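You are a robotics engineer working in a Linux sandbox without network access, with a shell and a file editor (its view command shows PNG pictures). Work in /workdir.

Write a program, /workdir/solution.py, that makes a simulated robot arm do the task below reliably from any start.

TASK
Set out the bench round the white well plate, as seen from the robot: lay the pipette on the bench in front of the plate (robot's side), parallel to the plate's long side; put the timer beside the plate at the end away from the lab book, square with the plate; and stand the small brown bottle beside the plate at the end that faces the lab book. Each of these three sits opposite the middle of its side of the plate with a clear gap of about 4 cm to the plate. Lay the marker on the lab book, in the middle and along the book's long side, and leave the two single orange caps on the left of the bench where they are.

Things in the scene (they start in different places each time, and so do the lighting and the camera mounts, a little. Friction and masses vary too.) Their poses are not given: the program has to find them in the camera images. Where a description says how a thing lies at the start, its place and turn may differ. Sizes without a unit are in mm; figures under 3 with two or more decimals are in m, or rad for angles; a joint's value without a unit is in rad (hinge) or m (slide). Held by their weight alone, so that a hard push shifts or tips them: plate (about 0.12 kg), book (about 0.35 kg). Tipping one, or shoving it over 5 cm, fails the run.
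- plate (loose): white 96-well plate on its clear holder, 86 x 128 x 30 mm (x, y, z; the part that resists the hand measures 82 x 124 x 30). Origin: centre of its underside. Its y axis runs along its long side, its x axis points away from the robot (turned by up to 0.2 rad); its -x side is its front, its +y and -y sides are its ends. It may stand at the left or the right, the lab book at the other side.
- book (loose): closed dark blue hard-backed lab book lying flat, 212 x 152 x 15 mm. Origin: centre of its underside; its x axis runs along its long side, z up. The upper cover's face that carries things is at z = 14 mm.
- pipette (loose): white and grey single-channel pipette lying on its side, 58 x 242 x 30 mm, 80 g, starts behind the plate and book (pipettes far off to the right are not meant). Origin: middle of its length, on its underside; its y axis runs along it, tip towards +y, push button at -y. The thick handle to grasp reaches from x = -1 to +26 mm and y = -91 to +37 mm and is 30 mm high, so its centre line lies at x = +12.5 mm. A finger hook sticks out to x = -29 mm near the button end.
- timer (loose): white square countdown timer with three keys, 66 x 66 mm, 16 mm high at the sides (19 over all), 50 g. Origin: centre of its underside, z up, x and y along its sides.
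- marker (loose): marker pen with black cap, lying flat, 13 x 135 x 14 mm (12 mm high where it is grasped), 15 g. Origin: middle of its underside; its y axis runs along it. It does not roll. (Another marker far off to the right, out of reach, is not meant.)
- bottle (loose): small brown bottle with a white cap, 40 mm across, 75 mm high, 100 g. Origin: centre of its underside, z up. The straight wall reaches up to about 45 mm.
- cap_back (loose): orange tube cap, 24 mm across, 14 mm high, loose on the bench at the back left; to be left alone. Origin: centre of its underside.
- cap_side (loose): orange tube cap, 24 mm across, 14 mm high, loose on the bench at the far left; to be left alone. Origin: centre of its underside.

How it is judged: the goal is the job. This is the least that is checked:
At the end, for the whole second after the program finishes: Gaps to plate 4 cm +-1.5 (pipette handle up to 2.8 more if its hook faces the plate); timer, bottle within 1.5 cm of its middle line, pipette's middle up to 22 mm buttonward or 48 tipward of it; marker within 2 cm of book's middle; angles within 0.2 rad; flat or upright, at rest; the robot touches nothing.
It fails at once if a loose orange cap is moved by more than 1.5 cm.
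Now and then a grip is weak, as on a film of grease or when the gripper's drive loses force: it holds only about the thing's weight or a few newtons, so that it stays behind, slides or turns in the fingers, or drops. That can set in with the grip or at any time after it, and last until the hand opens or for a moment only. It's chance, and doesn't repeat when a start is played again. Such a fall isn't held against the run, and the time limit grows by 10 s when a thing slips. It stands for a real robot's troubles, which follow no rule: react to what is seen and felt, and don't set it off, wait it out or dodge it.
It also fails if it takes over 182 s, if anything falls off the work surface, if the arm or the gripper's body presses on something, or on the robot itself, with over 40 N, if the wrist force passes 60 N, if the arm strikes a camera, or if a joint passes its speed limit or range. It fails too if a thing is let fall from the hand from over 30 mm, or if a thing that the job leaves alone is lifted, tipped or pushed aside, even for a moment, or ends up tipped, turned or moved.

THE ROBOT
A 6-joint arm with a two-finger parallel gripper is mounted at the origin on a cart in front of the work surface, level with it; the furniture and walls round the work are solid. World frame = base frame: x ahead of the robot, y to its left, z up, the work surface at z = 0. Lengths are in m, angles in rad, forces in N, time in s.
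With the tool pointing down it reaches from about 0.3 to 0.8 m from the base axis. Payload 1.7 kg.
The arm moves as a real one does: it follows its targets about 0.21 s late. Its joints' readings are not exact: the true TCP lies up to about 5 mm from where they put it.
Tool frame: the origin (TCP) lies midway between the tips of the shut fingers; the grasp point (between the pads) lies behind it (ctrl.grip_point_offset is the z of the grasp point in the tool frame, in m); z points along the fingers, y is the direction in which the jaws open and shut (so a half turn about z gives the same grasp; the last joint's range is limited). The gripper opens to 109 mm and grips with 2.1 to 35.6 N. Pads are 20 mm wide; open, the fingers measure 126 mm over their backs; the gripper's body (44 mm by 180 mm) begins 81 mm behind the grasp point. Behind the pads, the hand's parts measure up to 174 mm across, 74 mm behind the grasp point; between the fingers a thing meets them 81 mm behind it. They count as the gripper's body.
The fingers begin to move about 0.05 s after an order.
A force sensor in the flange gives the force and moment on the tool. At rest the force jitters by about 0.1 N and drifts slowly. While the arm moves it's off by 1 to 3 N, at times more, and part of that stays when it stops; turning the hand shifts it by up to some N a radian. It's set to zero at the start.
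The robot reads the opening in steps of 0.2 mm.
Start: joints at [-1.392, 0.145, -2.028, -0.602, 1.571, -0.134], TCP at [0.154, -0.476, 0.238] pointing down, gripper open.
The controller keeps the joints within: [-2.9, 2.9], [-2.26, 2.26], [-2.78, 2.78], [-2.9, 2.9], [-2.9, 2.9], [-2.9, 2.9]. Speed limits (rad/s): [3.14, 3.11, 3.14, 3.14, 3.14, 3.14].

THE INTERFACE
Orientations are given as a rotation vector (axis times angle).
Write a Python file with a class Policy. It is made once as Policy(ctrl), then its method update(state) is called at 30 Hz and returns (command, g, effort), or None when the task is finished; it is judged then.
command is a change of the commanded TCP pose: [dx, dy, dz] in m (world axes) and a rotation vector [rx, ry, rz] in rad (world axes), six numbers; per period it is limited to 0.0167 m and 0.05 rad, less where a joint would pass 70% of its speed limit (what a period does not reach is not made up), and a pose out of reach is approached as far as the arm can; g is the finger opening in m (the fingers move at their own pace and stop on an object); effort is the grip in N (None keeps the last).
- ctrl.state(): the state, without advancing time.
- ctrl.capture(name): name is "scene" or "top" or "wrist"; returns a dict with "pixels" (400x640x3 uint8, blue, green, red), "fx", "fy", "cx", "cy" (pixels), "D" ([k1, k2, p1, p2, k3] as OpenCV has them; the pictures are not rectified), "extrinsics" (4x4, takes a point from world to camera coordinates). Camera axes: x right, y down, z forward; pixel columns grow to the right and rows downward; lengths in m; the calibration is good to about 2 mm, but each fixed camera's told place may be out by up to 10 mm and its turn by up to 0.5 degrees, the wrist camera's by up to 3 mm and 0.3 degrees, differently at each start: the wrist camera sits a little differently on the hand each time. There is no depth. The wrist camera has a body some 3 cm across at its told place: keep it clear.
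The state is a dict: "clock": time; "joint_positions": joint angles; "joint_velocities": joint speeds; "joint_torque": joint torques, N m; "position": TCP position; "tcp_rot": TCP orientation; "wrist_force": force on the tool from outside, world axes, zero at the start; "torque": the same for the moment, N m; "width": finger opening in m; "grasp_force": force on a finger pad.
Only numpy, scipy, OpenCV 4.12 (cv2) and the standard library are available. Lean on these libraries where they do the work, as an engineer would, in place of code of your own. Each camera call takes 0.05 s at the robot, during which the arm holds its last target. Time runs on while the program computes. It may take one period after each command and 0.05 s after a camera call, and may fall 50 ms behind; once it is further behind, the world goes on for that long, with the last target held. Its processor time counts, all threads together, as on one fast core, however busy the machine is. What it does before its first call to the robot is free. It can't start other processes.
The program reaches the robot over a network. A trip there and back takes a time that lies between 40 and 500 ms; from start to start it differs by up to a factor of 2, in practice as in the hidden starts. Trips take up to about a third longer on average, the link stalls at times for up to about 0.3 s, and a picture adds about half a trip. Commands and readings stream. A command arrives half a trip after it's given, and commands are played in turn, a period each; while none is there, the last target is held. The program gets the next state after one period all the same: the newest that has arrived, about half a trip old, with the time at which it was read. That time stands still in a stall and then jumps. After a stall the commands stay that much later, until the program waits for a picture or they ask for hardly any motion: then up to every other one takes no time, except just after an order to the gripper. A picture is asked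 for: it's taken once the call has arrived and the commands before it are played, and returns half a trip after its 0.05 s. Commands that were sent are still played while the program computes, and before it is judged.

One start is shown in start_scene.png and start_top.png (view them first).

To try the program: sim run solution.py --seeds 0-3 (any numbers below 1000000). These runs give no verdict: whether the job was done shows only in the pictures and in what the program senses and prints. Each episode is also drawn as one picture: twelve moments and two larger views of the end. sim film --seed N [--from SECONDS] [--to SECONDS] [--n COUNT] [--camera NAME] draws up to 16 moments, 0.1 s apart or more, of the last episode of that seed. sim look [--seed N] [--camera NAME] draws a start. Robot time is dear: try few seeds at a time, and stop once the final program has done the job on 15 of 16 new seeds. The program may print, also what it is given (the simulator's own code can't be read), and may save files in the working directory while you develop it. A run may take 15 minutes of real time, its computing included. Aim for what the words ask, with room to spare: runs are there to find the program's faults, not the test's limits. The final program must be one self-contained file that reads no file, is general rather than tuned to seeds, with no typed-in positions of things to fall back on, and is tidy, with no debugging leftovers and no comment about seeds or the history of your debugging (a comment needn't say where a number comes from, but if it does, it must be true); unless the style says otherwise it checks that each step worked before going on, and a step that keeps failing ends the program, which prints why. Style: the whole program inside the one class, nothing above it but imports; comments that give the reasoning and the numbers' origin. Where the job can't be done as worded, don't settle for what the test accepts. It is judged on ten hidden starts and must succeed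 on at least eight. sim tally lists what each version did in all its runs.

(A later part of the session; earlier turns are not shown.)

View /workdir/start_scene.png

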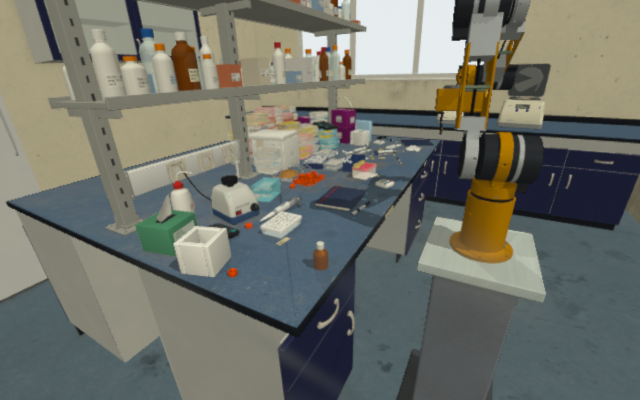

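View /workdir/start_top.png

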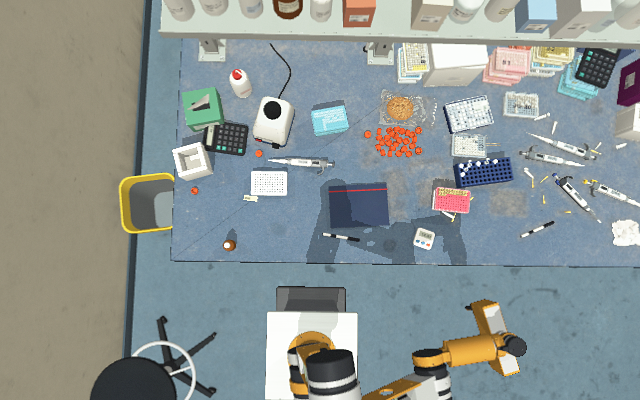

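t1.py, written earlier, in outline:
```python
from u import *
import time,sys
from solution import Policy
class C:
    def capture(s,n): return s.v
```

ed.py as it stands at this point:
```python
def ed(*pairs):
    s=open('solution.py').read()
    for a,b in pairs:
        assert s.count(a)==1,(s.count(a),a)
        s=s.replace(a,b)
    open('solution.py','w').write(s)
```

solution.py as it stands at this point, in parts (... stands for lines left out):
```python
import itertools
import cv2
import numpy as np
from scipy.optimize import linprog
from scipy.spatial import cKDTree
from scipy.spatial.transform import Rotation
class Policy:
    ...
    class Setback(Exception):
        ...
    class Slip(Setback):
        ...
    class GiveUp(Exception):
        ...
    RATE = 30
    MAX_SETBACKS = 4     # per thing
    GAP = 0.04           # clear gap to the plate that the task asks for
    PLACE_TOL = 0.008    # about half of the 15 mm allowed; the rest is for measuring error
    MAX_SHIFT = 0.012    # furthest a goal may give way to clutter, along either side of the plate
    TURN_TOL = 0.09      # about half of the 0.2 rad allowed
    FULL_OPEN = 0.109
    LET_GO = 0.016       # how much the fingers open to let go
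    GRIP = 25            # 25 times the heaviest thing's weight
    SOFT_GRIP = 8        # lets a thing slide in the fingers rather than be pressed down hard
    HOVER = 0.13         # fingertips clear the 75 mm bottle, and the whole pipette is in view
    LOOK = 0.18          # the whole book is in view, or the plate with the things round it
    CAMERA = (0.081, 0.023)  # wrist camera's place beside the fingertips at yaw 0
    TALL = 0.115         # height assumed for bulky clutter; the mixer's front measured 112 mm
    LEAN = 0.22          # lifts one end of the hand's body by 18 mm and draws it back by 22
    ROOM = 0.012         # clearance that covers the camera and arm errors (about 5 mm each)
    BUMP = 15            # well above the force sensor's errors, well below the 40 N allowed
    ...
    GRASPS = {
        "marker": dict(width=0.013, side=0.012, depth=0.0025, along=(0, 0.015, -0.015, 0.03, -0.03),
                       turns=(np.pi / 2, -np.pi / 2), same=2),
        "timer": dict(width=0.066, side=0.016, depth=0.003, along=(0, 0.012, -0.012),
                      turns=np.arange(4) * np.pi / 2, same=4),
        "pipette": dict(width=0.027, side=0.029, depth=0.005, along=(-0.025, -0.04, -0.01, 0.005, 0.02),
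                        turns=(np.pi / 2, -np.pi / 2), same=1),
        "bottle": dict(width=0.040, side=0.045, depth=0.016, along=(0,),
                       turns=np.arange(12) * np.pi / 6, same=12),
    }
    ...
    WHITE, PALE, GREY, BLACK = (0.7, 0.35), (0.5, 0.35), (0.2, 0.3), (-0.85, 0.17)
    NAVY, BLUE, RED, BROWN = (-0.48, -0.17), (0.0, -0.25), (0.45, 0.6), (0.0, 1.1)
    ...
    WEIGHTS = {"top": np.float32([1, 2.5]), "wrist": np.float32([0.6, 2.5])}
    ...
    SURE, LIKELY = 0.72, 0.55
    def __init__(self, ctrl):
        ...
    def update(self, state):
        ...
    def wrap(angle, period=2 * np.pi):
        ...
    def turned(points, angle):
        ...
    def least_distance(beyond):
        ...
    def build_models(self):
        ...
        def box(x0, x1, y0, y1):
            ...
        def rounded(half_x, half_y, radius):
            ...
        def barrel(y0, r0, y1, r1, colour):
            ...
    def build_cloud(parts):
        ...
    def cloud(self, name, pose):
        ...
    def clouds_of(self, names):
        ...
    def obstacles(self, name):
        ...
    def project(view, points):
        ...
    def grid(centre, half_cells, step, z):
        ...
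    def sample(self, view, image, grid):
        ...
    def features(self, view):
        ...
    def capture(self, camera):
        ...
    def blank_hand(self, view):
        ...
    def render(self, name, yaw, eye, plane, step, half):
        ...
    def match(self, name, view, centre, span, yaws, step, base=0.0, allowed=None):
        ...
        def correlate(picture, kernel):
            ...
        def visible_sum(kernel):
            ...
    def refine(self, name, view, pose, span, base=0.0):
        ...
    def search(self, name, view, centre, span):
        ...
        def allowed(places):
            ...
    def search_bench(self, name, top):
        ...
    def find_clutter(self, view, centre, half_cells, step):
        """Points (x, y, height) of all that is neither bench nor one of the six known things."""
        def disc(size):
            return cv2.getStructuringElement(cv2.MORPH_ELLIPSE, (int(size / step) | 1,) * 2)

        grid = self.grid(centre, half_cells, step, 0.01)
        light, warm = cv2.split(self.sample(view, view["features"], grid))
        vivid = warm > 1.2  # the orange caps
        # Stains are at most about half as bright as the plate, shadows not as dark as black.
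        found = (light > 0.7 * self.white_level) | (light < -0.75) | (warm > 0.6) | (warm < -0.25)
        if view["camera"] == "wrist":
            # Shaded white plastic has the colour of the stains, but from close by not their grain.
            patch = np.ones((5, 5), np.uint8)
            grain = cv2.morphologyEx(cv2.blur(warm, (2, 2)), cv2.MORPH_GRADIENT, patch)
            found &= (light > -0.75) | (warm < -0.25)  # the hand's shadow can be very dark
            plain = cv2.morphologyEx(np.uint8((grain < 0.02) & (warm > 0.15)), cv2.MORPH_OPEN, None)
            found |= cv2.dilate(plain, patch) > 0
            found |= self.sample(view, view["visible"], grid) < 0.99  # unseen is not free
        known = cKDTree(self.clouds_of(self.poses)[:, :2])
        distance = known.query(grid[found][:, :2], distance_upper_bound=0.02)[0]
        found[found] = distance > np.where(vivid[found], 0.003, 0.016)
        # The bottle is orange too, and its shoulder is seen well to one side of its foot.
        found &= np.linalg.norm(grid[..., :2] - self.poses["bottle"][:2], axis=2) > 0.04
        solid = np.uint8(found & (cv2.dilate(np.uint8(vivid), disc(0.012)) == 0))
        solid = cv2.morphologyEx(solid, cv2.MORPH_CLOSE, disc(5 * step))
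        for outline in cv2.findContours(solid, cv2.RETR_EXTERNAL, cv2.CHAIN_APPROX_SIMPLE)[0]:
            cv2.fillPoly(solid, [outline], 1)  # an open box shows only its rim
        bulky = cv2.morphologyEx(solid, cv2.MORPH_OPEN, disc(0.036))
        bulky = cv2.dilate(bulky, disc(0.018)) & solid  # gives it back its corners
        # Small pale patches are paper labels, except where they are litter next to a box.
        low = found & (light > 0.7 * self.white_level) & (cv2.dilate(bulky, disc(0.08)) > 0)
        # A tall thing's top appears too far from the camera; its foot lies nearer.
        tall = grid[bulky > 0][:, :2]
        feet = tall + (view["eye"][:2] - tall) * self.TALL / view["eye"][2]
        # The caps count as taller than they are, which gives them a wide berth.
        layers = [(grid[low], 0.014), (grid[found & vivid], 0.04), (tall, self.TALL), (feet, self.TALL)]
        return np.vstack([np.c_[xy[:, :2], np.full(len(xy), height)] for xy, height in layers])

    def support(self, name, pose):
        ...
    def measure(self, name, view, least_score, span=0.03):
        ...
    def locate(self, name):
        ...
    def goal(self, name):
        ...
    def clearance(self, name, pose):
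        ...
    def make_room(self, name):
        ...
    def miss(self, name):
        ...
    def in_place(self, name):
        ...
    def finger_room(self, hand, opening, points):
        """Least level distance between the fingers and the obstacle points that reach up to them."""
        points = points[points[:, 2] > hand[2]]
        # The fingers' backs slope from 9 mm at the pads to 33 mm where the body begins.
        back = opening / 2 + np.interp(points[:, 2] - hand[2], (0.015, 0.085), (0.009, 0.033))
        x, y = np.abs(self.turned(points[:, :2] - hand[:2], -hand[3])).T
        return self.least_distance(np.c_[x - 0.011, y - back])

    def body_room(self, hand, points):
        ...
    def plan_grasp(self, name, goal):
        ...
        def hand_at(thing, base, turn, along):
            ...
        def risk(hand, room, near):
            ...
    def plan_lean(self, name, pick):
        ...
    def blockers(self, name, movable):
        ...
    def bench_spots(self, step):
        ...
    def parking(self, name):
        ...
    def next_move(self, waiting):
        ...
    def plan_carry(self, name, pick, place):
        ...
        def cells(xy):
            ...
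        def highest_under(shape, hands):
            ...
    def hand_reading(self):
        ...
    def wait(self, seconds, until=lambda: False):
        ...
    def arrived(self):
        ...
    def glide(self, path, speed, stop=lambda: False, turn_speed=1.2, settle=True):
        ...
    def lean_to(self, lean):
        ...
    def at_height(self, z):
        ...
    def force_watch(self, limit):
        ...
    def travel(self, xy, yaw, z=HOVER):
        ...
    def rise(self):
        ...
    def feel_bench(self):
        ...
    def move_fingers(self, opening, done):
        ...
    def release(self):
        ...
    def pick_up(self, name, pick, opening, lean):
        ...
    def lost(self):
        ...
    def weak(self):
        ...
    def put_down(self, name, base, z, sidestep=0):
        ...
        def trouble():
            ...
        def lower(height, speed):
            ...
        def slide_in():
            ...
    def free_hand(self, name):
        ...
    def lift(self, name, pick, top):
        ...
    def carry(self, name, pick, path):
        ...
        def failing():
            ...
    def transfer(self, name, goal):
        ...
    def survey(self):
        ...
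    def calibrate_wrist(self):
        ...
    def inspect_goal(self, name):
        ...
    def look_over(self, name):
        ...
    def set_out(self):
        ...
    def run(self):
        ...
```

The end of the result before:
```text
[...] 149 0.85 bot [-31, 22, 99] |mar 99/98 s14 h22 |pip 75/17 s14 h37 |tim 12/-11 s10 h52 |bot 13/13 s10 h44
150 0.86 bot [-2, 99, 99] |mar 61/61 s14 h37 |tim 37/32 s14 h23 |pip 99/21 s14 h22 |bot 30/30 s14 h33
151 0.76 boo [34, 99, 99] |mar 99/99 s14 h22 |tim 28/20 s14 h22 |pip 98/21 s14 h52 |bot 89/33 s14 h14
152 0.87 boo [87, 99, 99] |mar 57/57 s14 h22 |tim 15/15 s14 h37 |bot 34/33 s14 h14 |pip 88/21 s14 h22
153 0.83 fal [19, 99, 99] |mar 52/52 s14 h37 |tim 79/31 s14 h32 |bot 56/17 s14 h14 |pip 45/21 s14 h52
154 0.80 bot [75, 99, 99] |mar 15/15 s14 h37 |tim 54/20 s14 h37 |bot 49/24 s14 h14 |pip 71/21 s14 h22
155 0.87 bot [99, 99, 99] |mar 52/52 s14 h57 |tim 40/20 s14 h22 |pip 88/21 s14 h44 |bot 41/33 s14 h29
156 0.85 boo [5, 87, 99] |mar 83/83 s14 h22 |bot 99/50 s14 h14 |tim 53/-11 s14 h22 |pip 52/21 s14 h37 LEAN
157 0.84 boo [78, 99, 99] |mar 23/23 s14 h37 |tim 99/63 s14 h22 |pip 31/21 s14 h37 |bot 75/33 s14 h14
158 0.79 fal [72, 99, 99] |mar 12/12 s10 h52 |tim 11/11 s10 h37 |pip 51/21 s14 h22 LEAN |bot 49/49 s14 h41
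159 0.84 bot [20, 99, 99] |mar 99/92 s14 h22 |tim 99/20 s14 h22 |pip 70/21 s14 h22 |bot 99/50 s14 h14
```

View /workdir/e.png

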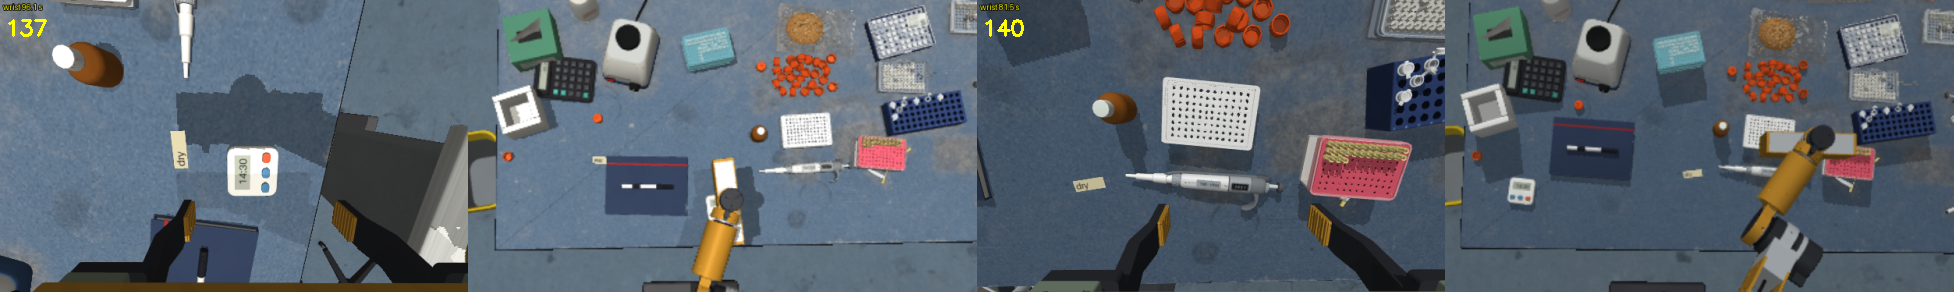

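```bash
cd /workdir; cat > t5.py <<'E'
from t1 import *
rows=[]
for k,ids in eval(sys.argv[1]):
    log,V,F=pickle.load(open(f'd/r{k}.pkl','rb'));p=Policy(c)
    for n,name,(s,q),b in F:
        if n<4:p.poses[name]=q
    p.white_level=.7;p.clutter=np.array([[.6,np.sign(p.poses['plate'][1])*.6,0]]);it=iter(ids)
    def travel(*a):
        c.v=V[next(it)];p.state=c.v['st'];p.hand=c.v['hand'];return []
    p.travel=travel;t=time.time();list(p.inspect_goal('timer'));g=p.goal('timer');print(p.clearance('timer',g),np.unique(p.clutter[:,2]),time.time()-t);p.make_room('timer');g2=p.goal('timer');print(p.no_room,p.plan_grasp('timer',g2));r=[]
    for j,i in enumerate([*ids,ids[0]]):
        im=rect(V[i],g[0]-.12,g[0]+.12,g[1]-.15,g[1]+.15,0,.0005)[:480,:600]
        px=lambda q:np.int32(np.c_[g[1]+.15-q[:,1],g[0]+.12-q[:,0]]/.0005)
        im=im.copy()
        for gg,col in((g,(0,255,0)),(g2,(0,255,255))): cv2.polylines(im,[px(p.turned(p.models['timer'][0][0],g[2])+gg[:2])],True,col)
        if j==2:
            for q in px(p.clutter):cv2.circle(im,tuple(q),1,(0,0,0))
        r.append(im)
    rows.append(np.hstack(r))
cv2.imwrite('m.png',np.vstack(rows))
E
python3 t5.py "[('3232',(6,7)),('6991',(6,7)),('4081',(4,5))]"
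```

View /workdir/m.png

```text
-0.006427312389699749 [0.    0.014 0.04  0.115] 0.0772099494934082
The timer goes 8 mm from its proper place, to keep clear of something that stands there.
[] (np.float64(-0.010996541204450034), array([ 0.421, -0.069,  0.003,  0.096]), array([ 0.632, -0.435,  0.003,  0.062]), 0.094, array([ 0.632, -0.435,  0.062]))
-0.018574855614427684 [0.    0.014 0.115] 0.07167506217956543
['timer'] (np.float64(0.007386584261315832), array([ 0.453,  0.356,  0.003, -0.092]), array([ 0.615, -0.405,  0.003, -1.659]), 0.094, array([ 0.614, -0.416,  4.624]))
-0.01836444280074194 [0.    0.014 0.115] 0.06805038452148438
['timer'] (np.float64(0.0059953231296986445), array([ 0.51 , -0.115,  0.003, -1.312]), array([ 0.575, -0.393,  0.003, -1.459]), 0.094, array([ 0.576, -0.405,  0.112]))
```

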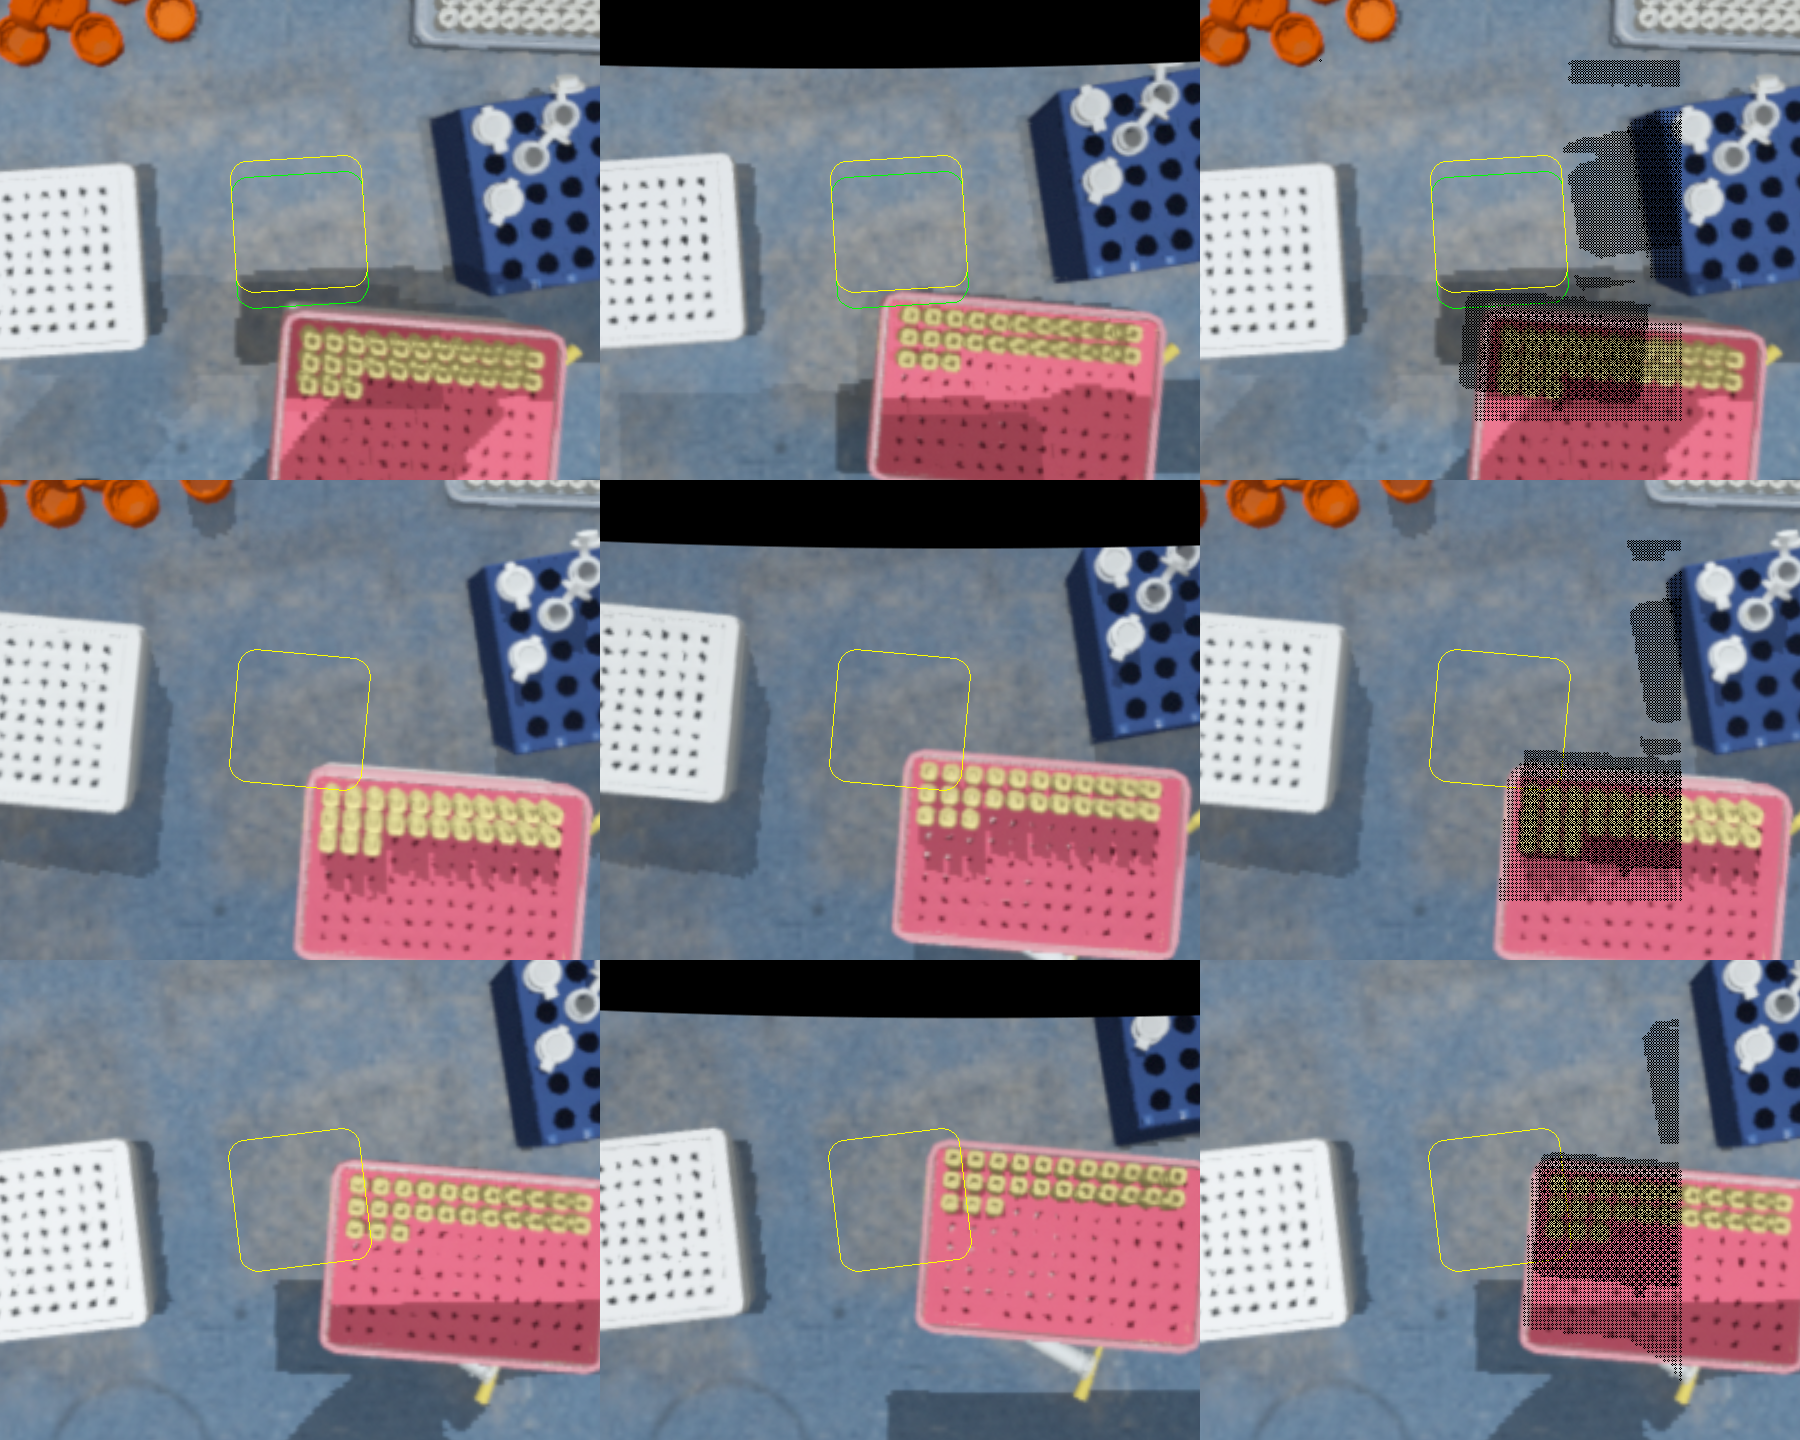

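```bash
cd /workdir; python3 - <<'E'
from ed import ed
ed(
('''        # A tall thing's top appears too far from the camera; its foot lies nearer.
''','''        # A tall thing's top appears too far from the camera; its foot lies nearer. From close by
        # the walls of the tallest are seen too, so less need be allowed for that.
'''),
('''        feet = tall + (view["eye"][:2] - tall) * self.TALL / view["eye"][2]''','''        unseen = self.TALL if view["camera"] == "top" else self.USUAL
        feet = tall + (view["eye"][:2] - tall) * unseen / view["eye"][2]'''),
('''    LEAN = ''','''    USUAL = 0.05         # height of most of it; the tip box measured 52 mm
    LEAN = '''),
('''        # The fingers' backs slope from 9 mm at the pads to 33 mm where the body begins.
        back = opening / 2 + np.interp(points[:, 2] - hand[2], (0.015, 0.085), (0.009, 0.033))
''','''        heights = np.where(points[:, 2] == self.TALL, self.USUAL, points[:, 2])
        # The fingers' backs slope from 9 mm at the pads to 33 mm where the body begins.
        back = opening / 2 + np.interp(heights - hand[2], (0.015, 0.085), (0.009, 0.033))
'''))
E
python3 t5.py "[('3232',(6,7)),('6991',(6,7)),('4081',(4,5)),('3317',(4,5)),('2964',(4,5))]"; sed -n '1,105p;/ moving$/,$p' solution.py; awk 'length>105' solution.py | wc -l
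```

```text
-0.0063858251858611055 [0.    0.014 0.04  0.115] 0.09182500839233398
The timer goes 8 mm from its proper place, to keep clear of something that stands there.
[] (np.float64(-0.002550082439656383), array([ 0.409, -0.07 ,  0.003,  0.096]), array([ 0.62 , -0.436,  0.003,  0.062]), 0.094, array([ 0.632, -0.435,  0.062]))
-0.018812608830021615 [0.    0.014 0.115] 0.06634283065795898
['timer'] (np.float64(0.013047082171507445), array([ 0.476,  0.354,  0.003, -0.092]), array([ 0.626, -0.418,  0.003, -0.088]), 0.094, array([ 0.614, -0.416, -0.088]))
-0.018480519202542987 [0.    0.014 0.115] 0.0662837028503418
['timer'] (np.float64(0.0062188551140012135), array([ 0.51 , -0.115,  0.003, -1.312]), array([ 0.575, -0.393,  0.003, -1.459]), 0.094, array([ 0.576, -0.405,  0.112]))
0.017981516198681033 [0.    0.014 0.04  0.115] 0.05065178871154785
[] (np.float64(0.039904519951045325), array([0.507, 0.273, 0.003, 0.008]), array([0.632, 0.324, 0.003, 1.421]), 0.094, array([0.632, 0.324, 1.421]))
-0.009457864734054439 [0.    0.014 0.04  0.115] 0.0614781379699707
The timer goes 10 mm from its proper place, to keep clear of something that stands there.
[] (np.float64(0.00988571428571422), array([ 0.478,  0.085,  0.003, -0.104]), array([0.524, 0.398, 0.003, 0.024]), 0.094, array([0.536, 0.398, 0.024]))
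import itertools

import cv2
import numpy as np
from scipy.optimize import linprog
from scipy.spatial import cKDTree
from scipy.spatial.transform import Rotation


class Policy:
    """Sets out pipette, timer, bottle and marker round the well plate and on the lab book.

    The top camera finds everything roughly; the wrist camera measures each thing before it is
    picked up and again after it is put down. Both match painted 3-D models against the picture.
    The hand points down, so its pose is (x, y, z, yaw); a thing's pose is (x, y, yaw).
    The job is a generator that yields one command per period. Units: m, rad, N, s.
    """

    class Setback(Exception):
        """A step did not work, and may be tried again."""

    class Slip(Setback):
        """The grip did not hold."""

    class GiveUp(Exception):
        """The job cannot go on."""

    RATE = 30
    MAX_SETBACKS = 4     # per thing
    GAP = 0.04           # clear gap to the plate that the task asks for
    PLACE_TOL = 0.008    # about half of the 15 mm allowed; the rest is for measuring error
    MAX_SHIFT = 0.012    # furthest a goal may give way to clutter, along either side of the plate
    TURN_TOL = 0.09      # about half of the 0.2 rad allowed

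    FULL_OPEN = 0.109
    LET_GO = 0.016       # how much the fingers open to let go
    GRIP = 25            # 25 times the heaviest thing's weight
    SOFT_GRIP = 8        # lets a thing slide in the fingers rather than be pressed down hard
    HOVER = 0.13         # fingertips clear the 75 mm bottle, and the whole pipette is in view
    LOOK = 0.18          # the whole book is in view, or the plate with the things round it
    CAMERA = (0.081, 0.023)  # wrist camera's place beside the fingertips at yaw 0
    TALL = 0.115         # height assumed for bulky clutter; the mixer's front measured 112 mm
    USUAL = 0.05         # height of most of it; the tip box measured 52 mm
    LEAN = 0.22          # lifts one end of the hand's body by 18 mm and draws it back by 22
    ROOM = 0.012         # clearance that covers the camera and arm errors (about 5 mm each)
    BUMP = 15            # well above the force sensor's errors, well below the 40 N allowed

    # width: between the jaws.  side: height of the faces that are gripped.
    # depth: height of the fingertips above the underside; low, so that the pads cover much.
    # along: places to grip along the thing, best first.  turns: hand yaws relative to the thing.
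    # same: number of turns in which it counts as well placed.
    # The order is the preferred one: the bottle, easiest to knock over, goes to the plate last.
    GRASPS = {
        "marker": dict(width=0.013, side=0.012, depth=0.0025, along=(0, 0.015, -0.015, 0.03, -0.03),
                       turns=(np.pi / 2, -np.pi / 2), same=2),
        "timer": dict(width=0.066, side=0.016, depth=0.003, along=(0, 0.012, -0.012),
                      turns=np.arange(4) * np.pi / 2, same=4),
        "pipette": dict(width=0.027, side=0.029, depth=0.005, along=(-0.025, -0.04, -0.01, 0.005, 0.02),
                        turns=(np.pi / 2, -np.pi / 2), same=1),
        "bottle": dict(width=0.040, side=0.045, depth=0.016, along=(0,),
                       turns=np.arange(12) * np.pi / 6, same=12),
    }

    # (brightness, warmth) as measured in pictures; see features() for the two scales.
    WHITE, PALE, GREY, BLACK = (0.7, 0.35), (0.5, 0.35), (0.2, 0.3), (-0.85, 0.17)
    NAVY, BLUE, RED, BROWN = (-0.48, -0.17), (0.0, -0.25), (0.45, 0.6), (0.0, 1.1)
    # From above, white stands out about equally in both. Under the hand there is often a shadow.
    WEIGHTS = {"top": np.float32([1, 2.5]), "wrist": np.float32([0.6, 2.5])}

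    # True matches score about 0.8 to 0.95, and less where a thing is shaded or partly hidden.
    SURE, LIKELY = 0.72, 0.55

    def __init__(self, ctrl):
        cv2.setNumThreads(1)
        self.ctrl = ctrl
        self.models = self.build_models()
        self.clouds = {name: self.build_cloud(parts) for name, parts in self.models.items()}
        self.state = None
        self.hand = None          # commanded pose
        self.lean = 0
        self.opening = self.FULL_OPEN
        self.effort = self.GRIP
        self.held_width = None
        self.poses = {}
        self.clutter = None       # points (x, y, height) of everything else on the bench
        self.bench = None         # ranges of x and y that are surely bench
        self.shifts = {}          # how far a goal is moved to keep clear of the clutter
        self.no_room = []         # things whose goal is taken up by clutter
        self.astray = set()       # things that have slipped and may lie in any turn
        self.white_level = None   # brightness of the plate
        self.top_error = np.zeros(2)    # what to add to places seen by the top camera
        self.wrist_error = np.zeros(2)  # error of the wrist camera's told place, in hand axes
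        self.bench_z = 0.0        # height reading at which the fingertips meet the bench
        self.bench_felt = False
        self.deadline = 182       # the task's limit, which grows by 10 s with each slip
        self.job = self.run()

    def update(self, state):
        self.state = state
        command = next(self.job, None)
        return None if command is None else (command, self.opening, self.effort)

    # ------------------------------------------------------------------ geometry and models

    @staticmethod
    # ------------------------------------------------------------------ moving

    def hand_reading(self):
        x_axis = Rotation.from_rotvec(self.state["tcp_rot"]).apply((1, 0, 0))
        return np.r_[self.state["position"], np.arctan2(x_axis[1], x_axis[0])]

    def wait(self, seconds, until=lambda: False):
        for _ in range(round(seconds * self.RATE)):
            if until():
                return True
            yield np.zeros(6)
        return False

    def arrived(self):
        error = self.hand_reading() - self.hand
        return np.linalg.norm(error[:3]) < 0.003 and abs(self.wrap(error[3])) < 0.015

    def glide(self, path, speed, stop=lambda: False, turn_speed=1.2, settle=True):
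        """Lead the hand through the poses of path. Returns True if stop() broke it off."""
        poses = np.vstack([self.hand, path])
        legs = np.diff(poses, axis=0)
        times = np.r_[0, np.maximum(np.linalg.norm(legs[:, :3], axis=1) / speed,
                                    np.abs(legs[:, 3]) / turn_speed).cumsum()]
        ticks = np.linspace(0, times[-1], 2 + int(times[-1] * self.RATE))
        ramp = np.ones(8 if speed > 0.03 else 2)  # a moving average softens starts and corners
        for step in np.transpose([np.convolve(np.diff(np.interp(ticks, times, axis)), ramp / ramp.size)
                                  for axis in poses.T]):
            if stop():
                return True
            self.hand = self.hand + step
            yield np.r_[step[:3], 0, 0, step[3]]
        if settle:
            yield from self.wait(1.5, lambda: stop() or self.arrived())
        return stop()

    def lean_to(self, lean):
        """Roll the hand about its x axis. It must not be turned until it is upright again."""
        count = int(np.ceil(abs(lean - self.lean) / 0.015))
        axis = np.array([0, 0, 0, np.cos(self.hand[3]), np.sin(self.hand[3]), 0])
        for _ in range(count):
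            yield axis * (lean - self.lean) / count
        self.lean = lean

    def at_height(self, z):
        return np.r_[self.hand[:2], z, self.hand[3]]

    def force_watch(self, limit):
        """A test of whether the upward force on the hand has grown by more than limit."""
        start = self.state["wrist_force"][2]
        return lambda: self.state["wrist_force"][2] - start > limit

    def travel(self, xy, yaw, z=HOVER):
        """Move the empty hand above the bench."""
        if self.hand[2] < self.HOVER - 0.005:
            yield from self.rise()
        self.opening = self.FULL_OPEN
        path = np.linspace(self.hand, (*xy, z, yaw), 12)[1:]
        # A long straight line would cut too close to the arm's own base.
        path[:-1, :2] *= (0.36 / np.linalg.norm(path[:-1, :2], axis=1, keepdims=True)).clip(1)
        yield from self.glide(path, 0.35)

    def rise(self):
        """Straight up, opening wide only once the fingers are clear of their neighbours."""
        yield from self.glide([self.at_height(max(self.HOVER, self.hand[2]))], 0.18, settle=False)
        yield from self.lean_to(0)
        self.opening = self.FULL_OPEN
        yield from self.wait(1.5, lambda: self.arrived() and self.state["width"] > 0.1)

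    def feel_bench(self):
        """Creep down until the fingertips touch the bench, and note the height.

        Contact builds 25 N per mm and the answer comes over half a second late, hence 1.2 mm/s.
        """
        yield from self.wait(0.4)
        touched = self.force_watch(2.5)
        if not (yield from self.glide([self.at_height(-0.008)], 0.0012, touched)):
            raise self.Setback("the fingers did not find the bench")
        self.bench_z = self.state["position"][2]
        self.bench_felt = True

    def move_fingers(self, opening, done):
        self.opening = opening
        finished = yield from self.wait(2.0, done)
        yield from self.wait(0.15)
        return finished

    def release(self):
        opening = min(self.FULL_OPEN, self.held_width + self.LET_GO)
        yield from self.move_fingers(opening, lambda: self.state["width"] > opening - 0.004)

    # ------------------------------------------------------------------ the job

    def pick_up(self, name, pick, opening, lean):
        """Lower the fingers round a thing and shut them."""
        spec = self.GRASPS[name]
        base = self.support(name, self.poses[name])
        bumped = self.force_watch(self.BUMP)
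        self.opening = opening
        # Fast to just above the thing, then slowly.
        above = base + self.clouds[name][0, 2] + 0.012
        yield from self.glide([(*pick[:2], self.hand[2], pick[3])], 0.16, settle=False)
        yield from self.lean_to(lean)
        yield from self.glide([self.at_height(above)], 0.16, bumped, settle=False)
        # The arm's height may be out by 5 mm, too much for the flat things: feel for the bench.
        feel = not self.bench_felt and pick[2] < 0.0055
        z = 0.0045 if feel else self.bench_z + pick[2]
        if (yield from self.glide([self.at_height(z)], 0.04, bumped)):
            raise self.Setback("the hand met something on the way down")
        if feel:
            yield from self.feel_bench()
            yield from self.glide([self.at_height(self.bench_z + pick[2])], 0.03)
            yield from self.wait(0.25)  # the arm's lag, so that the fingers shut clear of the bench
        yield from self.move_fingers(0.0, lambda: self.state["grasp_force"] > self.GRIP / 2
                                     or self.state["width"] < spec["width"] - 0.008)
        self.held_width = self.state["width"]
        if abs(self.held_width - spec["width"]) > 0.007:
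            yield from self.move_fingers(opening, lambda: self.state["width"] > opening - 0.004)
            raise self.Setback(f"the fingers shut to {1e3 * self.held_width:.0f} mm")

    def lost(self):
        """The fingers close in as a thing slides out from between them."""
        return self.state["width"] < self.held_width - 0.005

    def weak(self):
        return self.state["grasp_force"] < self.effort / 2

    def put_down(self, name, base, z, sidestep=0):
        """Lower the load on to a surface at height base, which brings the hand to z, and let go."""
        bumped = self.force_watch(self.BUMP + 2 * self.SOFT_GRIP)

        def trouble():
            return bumped() or self.lost()

        def lower(height, speed):
            height = min(self.hand[2], self.bench_z + max(z, height))
            return self.glide([self.at_height(height)], speed, trouble)

        def slide_in():
            skim = self.at_height(self.bench_z + z + 0.002)
            return self.glide([skim, skim + sidestep], 0.012, trouble)

        # If the load drops out, the fingers shut above it and would be driven into it. So the
        # fingertips creep from just above its height until they are surely beside it. The grip is
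        # eased first, in case the load hangs lower than it did and lands early.
        stopped = yield from lower(base + self.clouds[name][0, 2] + 0.0015, 0.06)
        self.effort = self.SOFT_GRIP
        if (stopped or (yield from self.wait(0.6, trouble))
                or (yield from lower(base + self.GRASPS[name]["side"] - 0.003, 0.003))
                or (np.any(sidestep) and (yield from slide_in()))
                or (yield from lower(z, 0.025))):
            yield from self.glide([self.at_height(self.state["position"][2])], 0.03)
        yield from self.wait(0.15)
        yield from self.release()
        self.effort = self.GRIP

    def free_hand(self, name):
        """After a slip: should the fingers still have the thing by an edge, set it down here."""
        yield from self.wait(1.5, self.arrived)
        if (yield from self.wait(0.6, lambda: self.state["width"] < 0.003)):
            return
        points = self.obstacles(name)
        near = np.linalg.norm(points[:, :2] - self.hand[:2], axis=1) < self.held_width / 2 + 0.025
        top = self.support(name, self.poses[name]) + self.clouds[name][0, 2]
        z = self.bench_z + max(top, points[near, 2].max(initial=0)) + 0.003
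        yield from self.glide([self.at_height(min(z, self.hand[2]))], 0.025, self.force_watch(self.BUMP))
        yield from self.release()

    def lift(self, name, pick, top):
        """Raise the load to the hand pose top, and make sure that it came along."""
        pose, start_z = self.poses[name], self.hand[2]
        base = self.support(name, pose)
        # A thing that is held well looks the same to the wrist camera after the lift as before.
        _, before = self.refine(name, self.capture("wrist"), pose, 0.012, base)
        if not (yield from self.glide([top], 0.07, lambda: self.lost() or self.weak())):
            view = self.capture("wrist")
            score, after = self.refine(name, view, before, 0.012, base + self.hand[2] - start_z)
            if score > self.LIKELY and np.linalg.norm((after - before)[:2]) < 0.005:
                return
        yield from self.put_down(name, base, pick[2])
        raise self.Slip("the grip did not hold in the lift")

    def carry(self, name, pick, path):
        """Take the load along its path; if the grip fails, put it down where the bench is clear."""
        pose = self.poses[name]
        depth = pick[2] - self.support(name, pose)

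        def failing():
            # The path is lower than 25 mm only over bare bench.
            return self.lost() or (self.weak() and self.hand[2] - self.bench_z - depth < 0.025)

        if (yield from self.glide(path, 0.16, failing, 0.9)):
            turn = self.hand[3] - pick[3]
            self.poses[name] = np.r_[self.hand[:2] + self.turned(pose[:2] - pick[:2], turn), pose[2] + turn]
            yield from self.wait(1.5, self.arrived)
            yield from self.free_hand(name) if self.lost() else self.put_down(name, 0, depth)
            raise self.Slip("the grip did not hold on the way")

    def transfer(self, name, goal):
        """Take a thing to goal and measure where it ended up."""
        _, pick, *_ = self.plan_grasp(name, goal)
        yield from self.travel(pick[:2], pick[3])
        yield from self.locate(name)
        _, pick, place, opening, end = self.plan_grasp(name, goal)
        if self.finger_room(pick, opening, self.clouds_of(n for n in self.poses if n != name)) < 0:
            raise self.Setback("there is no room for the fingers beside it")
        # Refuse a place only if the fingers would not fit even beside clutter as low as the plate.
        low = np.c_[self.clutter[:, :2], self.clutter[:, 2].clip(max=0.03)]
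        if self.finger_room(place, self.GRASPS[name]["width"], low) < 0:
            raise self.Setback("there is no room for the fingers where it should go")
        # Next to clutter a thing comes down 8 mm further off, and goes the rest just above the bench.
        sidestep = np.zeros(4)
        if name in self.shifts and np.allclose(goal, self.goal(name)):
            shift = self.turned(self.shifts[name], goal[2])
            sidestep[:2] = 0.008 * shift / np.linalg.norm(shift)
        lean = self.plan_lean(name, pick)
        if lean:  # one fingertip dips by 8 mm, so the grip is made higher up
            pick[2] = self.support(name, self.poses[name]) + 0.015
            place[2] = self.support(name, goal) + 0.015
        path = self.plan_carry(name, pick, place + sidestep)
        yield from self.pick_up(name, pick, opening, lean)
        path[:, 2] += self.bench_z
        yield from self.lift(name, pick, path[0])
        yield from self.lean_to(0)
        yield from self.carry(name, pick, path)
        yield from self.put_down(name, self.support(name, goal), place[2], -sidestep)
        self.poses[name] = end
        yield from self.rise()
        yield from self.locate(name)

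    def survey(self):
        """Find everything from above, then measure plate, book and tight goals from close by."""
        top = self.capture("top")
        for name in ("plate", "book", *self.GRASPS):
            self.poses[name] = self.search_bench(name, top)
        plate = self.sample(top, top["features"], self.clouds_of(["plate"])[None])
        self.white_level = np.median(plate[..., 0])
        self.clutter = self.find_clutter(top, (0.6, 0), (70, 170), 0.004)
        rough = dict(self.poses)
        yield from self.look_over("plate")
        yield from self.calibrate_wrist()
        yield from self.look_over("book")
        # The top camera's mounting error shifts everything it sees by about the same amount.
        self.top_error = np.mean([(self.poses[n] - rough[n])[:2] for n in ("plate", "book")], axis=0)
        self.clutter[:, :2] += self.top_error
        for name in self.GRASPS:
            self.poses[name][:2] += self.top_error
        # Bench and floor look alike, but the bench stands square to the robot: it takes in the
        # rectangle round the things on it, and goes on behind them.
        places = np.array([*self.poses.values(), *map(self.goal, self.GRASPS)])[:, :2]
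        self.bench = np.c_[places.min(0), places.max(0) + (0.06, 0)]
        for name in ("pipette", "bottle", "timer"):
            if self.clearance(name, self.goal(name)) < 0.02:
                yield from self.inspect_goal(name)
                self.make_room(name)

    def calibrate_wrist(self):
        """Measure the plate again with the hand turned: the camera's error turns with the hand."""
        first = self.poses["plate"]
        yaw = np.copysign(np.pi / 2, first[1])
        yield from self.travel(first[:2], yaw, 0.15)
        if not self.measure("plate", self.capture("wrist"), self.LIKELY):
            raise self.GiveUp("the wrist camera does not find the plate")
        change = self.turned(np.eye(2), yaw).T - np.eye(2)
        # 3 mm and 0.3 degrees add up to no more than 5 mm on the bench.
        self.wrist_error = np.linalg.solve(change, (self.poses["plate"] - first)[:2]).clip(-0.005, 0.005)
        self.poses["plate"] = first - (*self.wrist_error, 0)

    def inspect_goal(self, name):
        """Map the clutter round a goal afresh.

        The camera goes straight above each outer corner of the goal: from there a wall close by is
        seen edge on, so that its unknown height does not matter. What either view shows free is free.
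        """
        goal = self.goal(name)
        centre = goal[:2]
        nearest = self.clutter[np.linalg.norm(self.clutter[:, :2] - centre, axis=1).argmin()]
        side = np.copysign(1, nearest[1] - centre[1])
        if name == "pipette":  # too long for one map: take the end by the clutter
            centre = centre + self.turned((0, 0.09 * side), goal[2])
        maps = []
        # The far corner goes first: its view has the whole area in it, so its heights are kept.
        for corner in 0.028 * np.array([(1, side), (-1, side)]):
            yield from self.travel(centre + corner - self.CAMERA, 0, self.LOOK)
            maps.append(self.find_clutter(self.capture("wrist"), centre, (70, 90), 0.002))
        fresh = maps[0][np.abs(maps[0][:, :2] - centre).max(1) < 0.09]
        fresh = fresh[cKDTree(maps[1][:, :2]).query(fresh[:, :2])[0] < 0.0015]
        elsewhere = self.clutter[np.abs(self.clutter[:, :2] - centre).max(1) > 0.08]
        self.clutter = np.vstack([fresh, elsewhere])

    def look_over(self, name):
        """Measure the plate or the book, from where the things set out there are in view too."""
        yield from self.travel(self.poses[name][:2] - self.CAMERA + (0.01, 0), 0, self.LOOK)
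        view = self.capture("wrist")
        if not self.measure(name, view, self.LIKELY, 0.045):
            raise self.GiveUp(f"the wrist camera does not find the {name}")
        return view

    def set_out(self):
        yield from self.survey()
        setbacks = dict.fromkeys(self.GRASPS, 0)
        checked = False
        while True:
            waiting = [name for name in self.GRASPS
                       if name not in self.no_room and (name in self.astray or not self.in_place(name))]
            if not waiting:
                if checked:
                    return
                # One last picture of it all, in case a later move has disturbed something.
                view = yield from self.look_over("plate")
                for name in ("timer", "pipette", "bottle"):
                    if name not in self.no_room and not self.measure(name, view, self.SURE):
                        yield from self.travel(self.poses[name][:2], 0)
                        yield from self.locate(name)
                checked = True
                continue
            if self.state["clock"] > self.deadline - 15:  # about the shortest move
                raise self.GiveUp(f"no time is left for the {' and '.join(waiting)}")
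            name, goal = self.next_move(waiting)
            try:
                yield from self.transfer(name, goal)
                if np.allclose(goal, self.goal(name)) and not self.in_place(name):
                    raise self.Setback("it ended up %.3f m and %.2f rad off" % self.miss(name))
            except self.Setback as setback:
                print(f"{self.state['clock']:.0f} s, {name}: {setback}")
                if isinstance(setback, self.Slip):
                    self.astray.add(name)
                    self.deadline += 10
                yield from self.rise()
                setbacks[name] += 1
                if setbacks[name] == self.MAX_SETBACKS:
                    raise self.GiveUp(f"moving the {name} keeps failing") from setback

    def run(self):
        self.hand = self.home = self.hand_reading()
        try:
            yield from self.set_out()
            if self.no_room:
                raise self.GiveUp(f"something stands where the {' and '.join(self.no_room)} should go; "
                                  "the rest is set out")
            print("Done; off by", ", ".join(
                f"{name} {1e3 * self.miss(name)[0]:.0f} mm {self.miss(name)[1]:.2f} rad"
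                for name in self.GRASPS))
        except (self.GiveUp, self.Setback) as reason:
            print(f"Stopped: {reason}")
1
```

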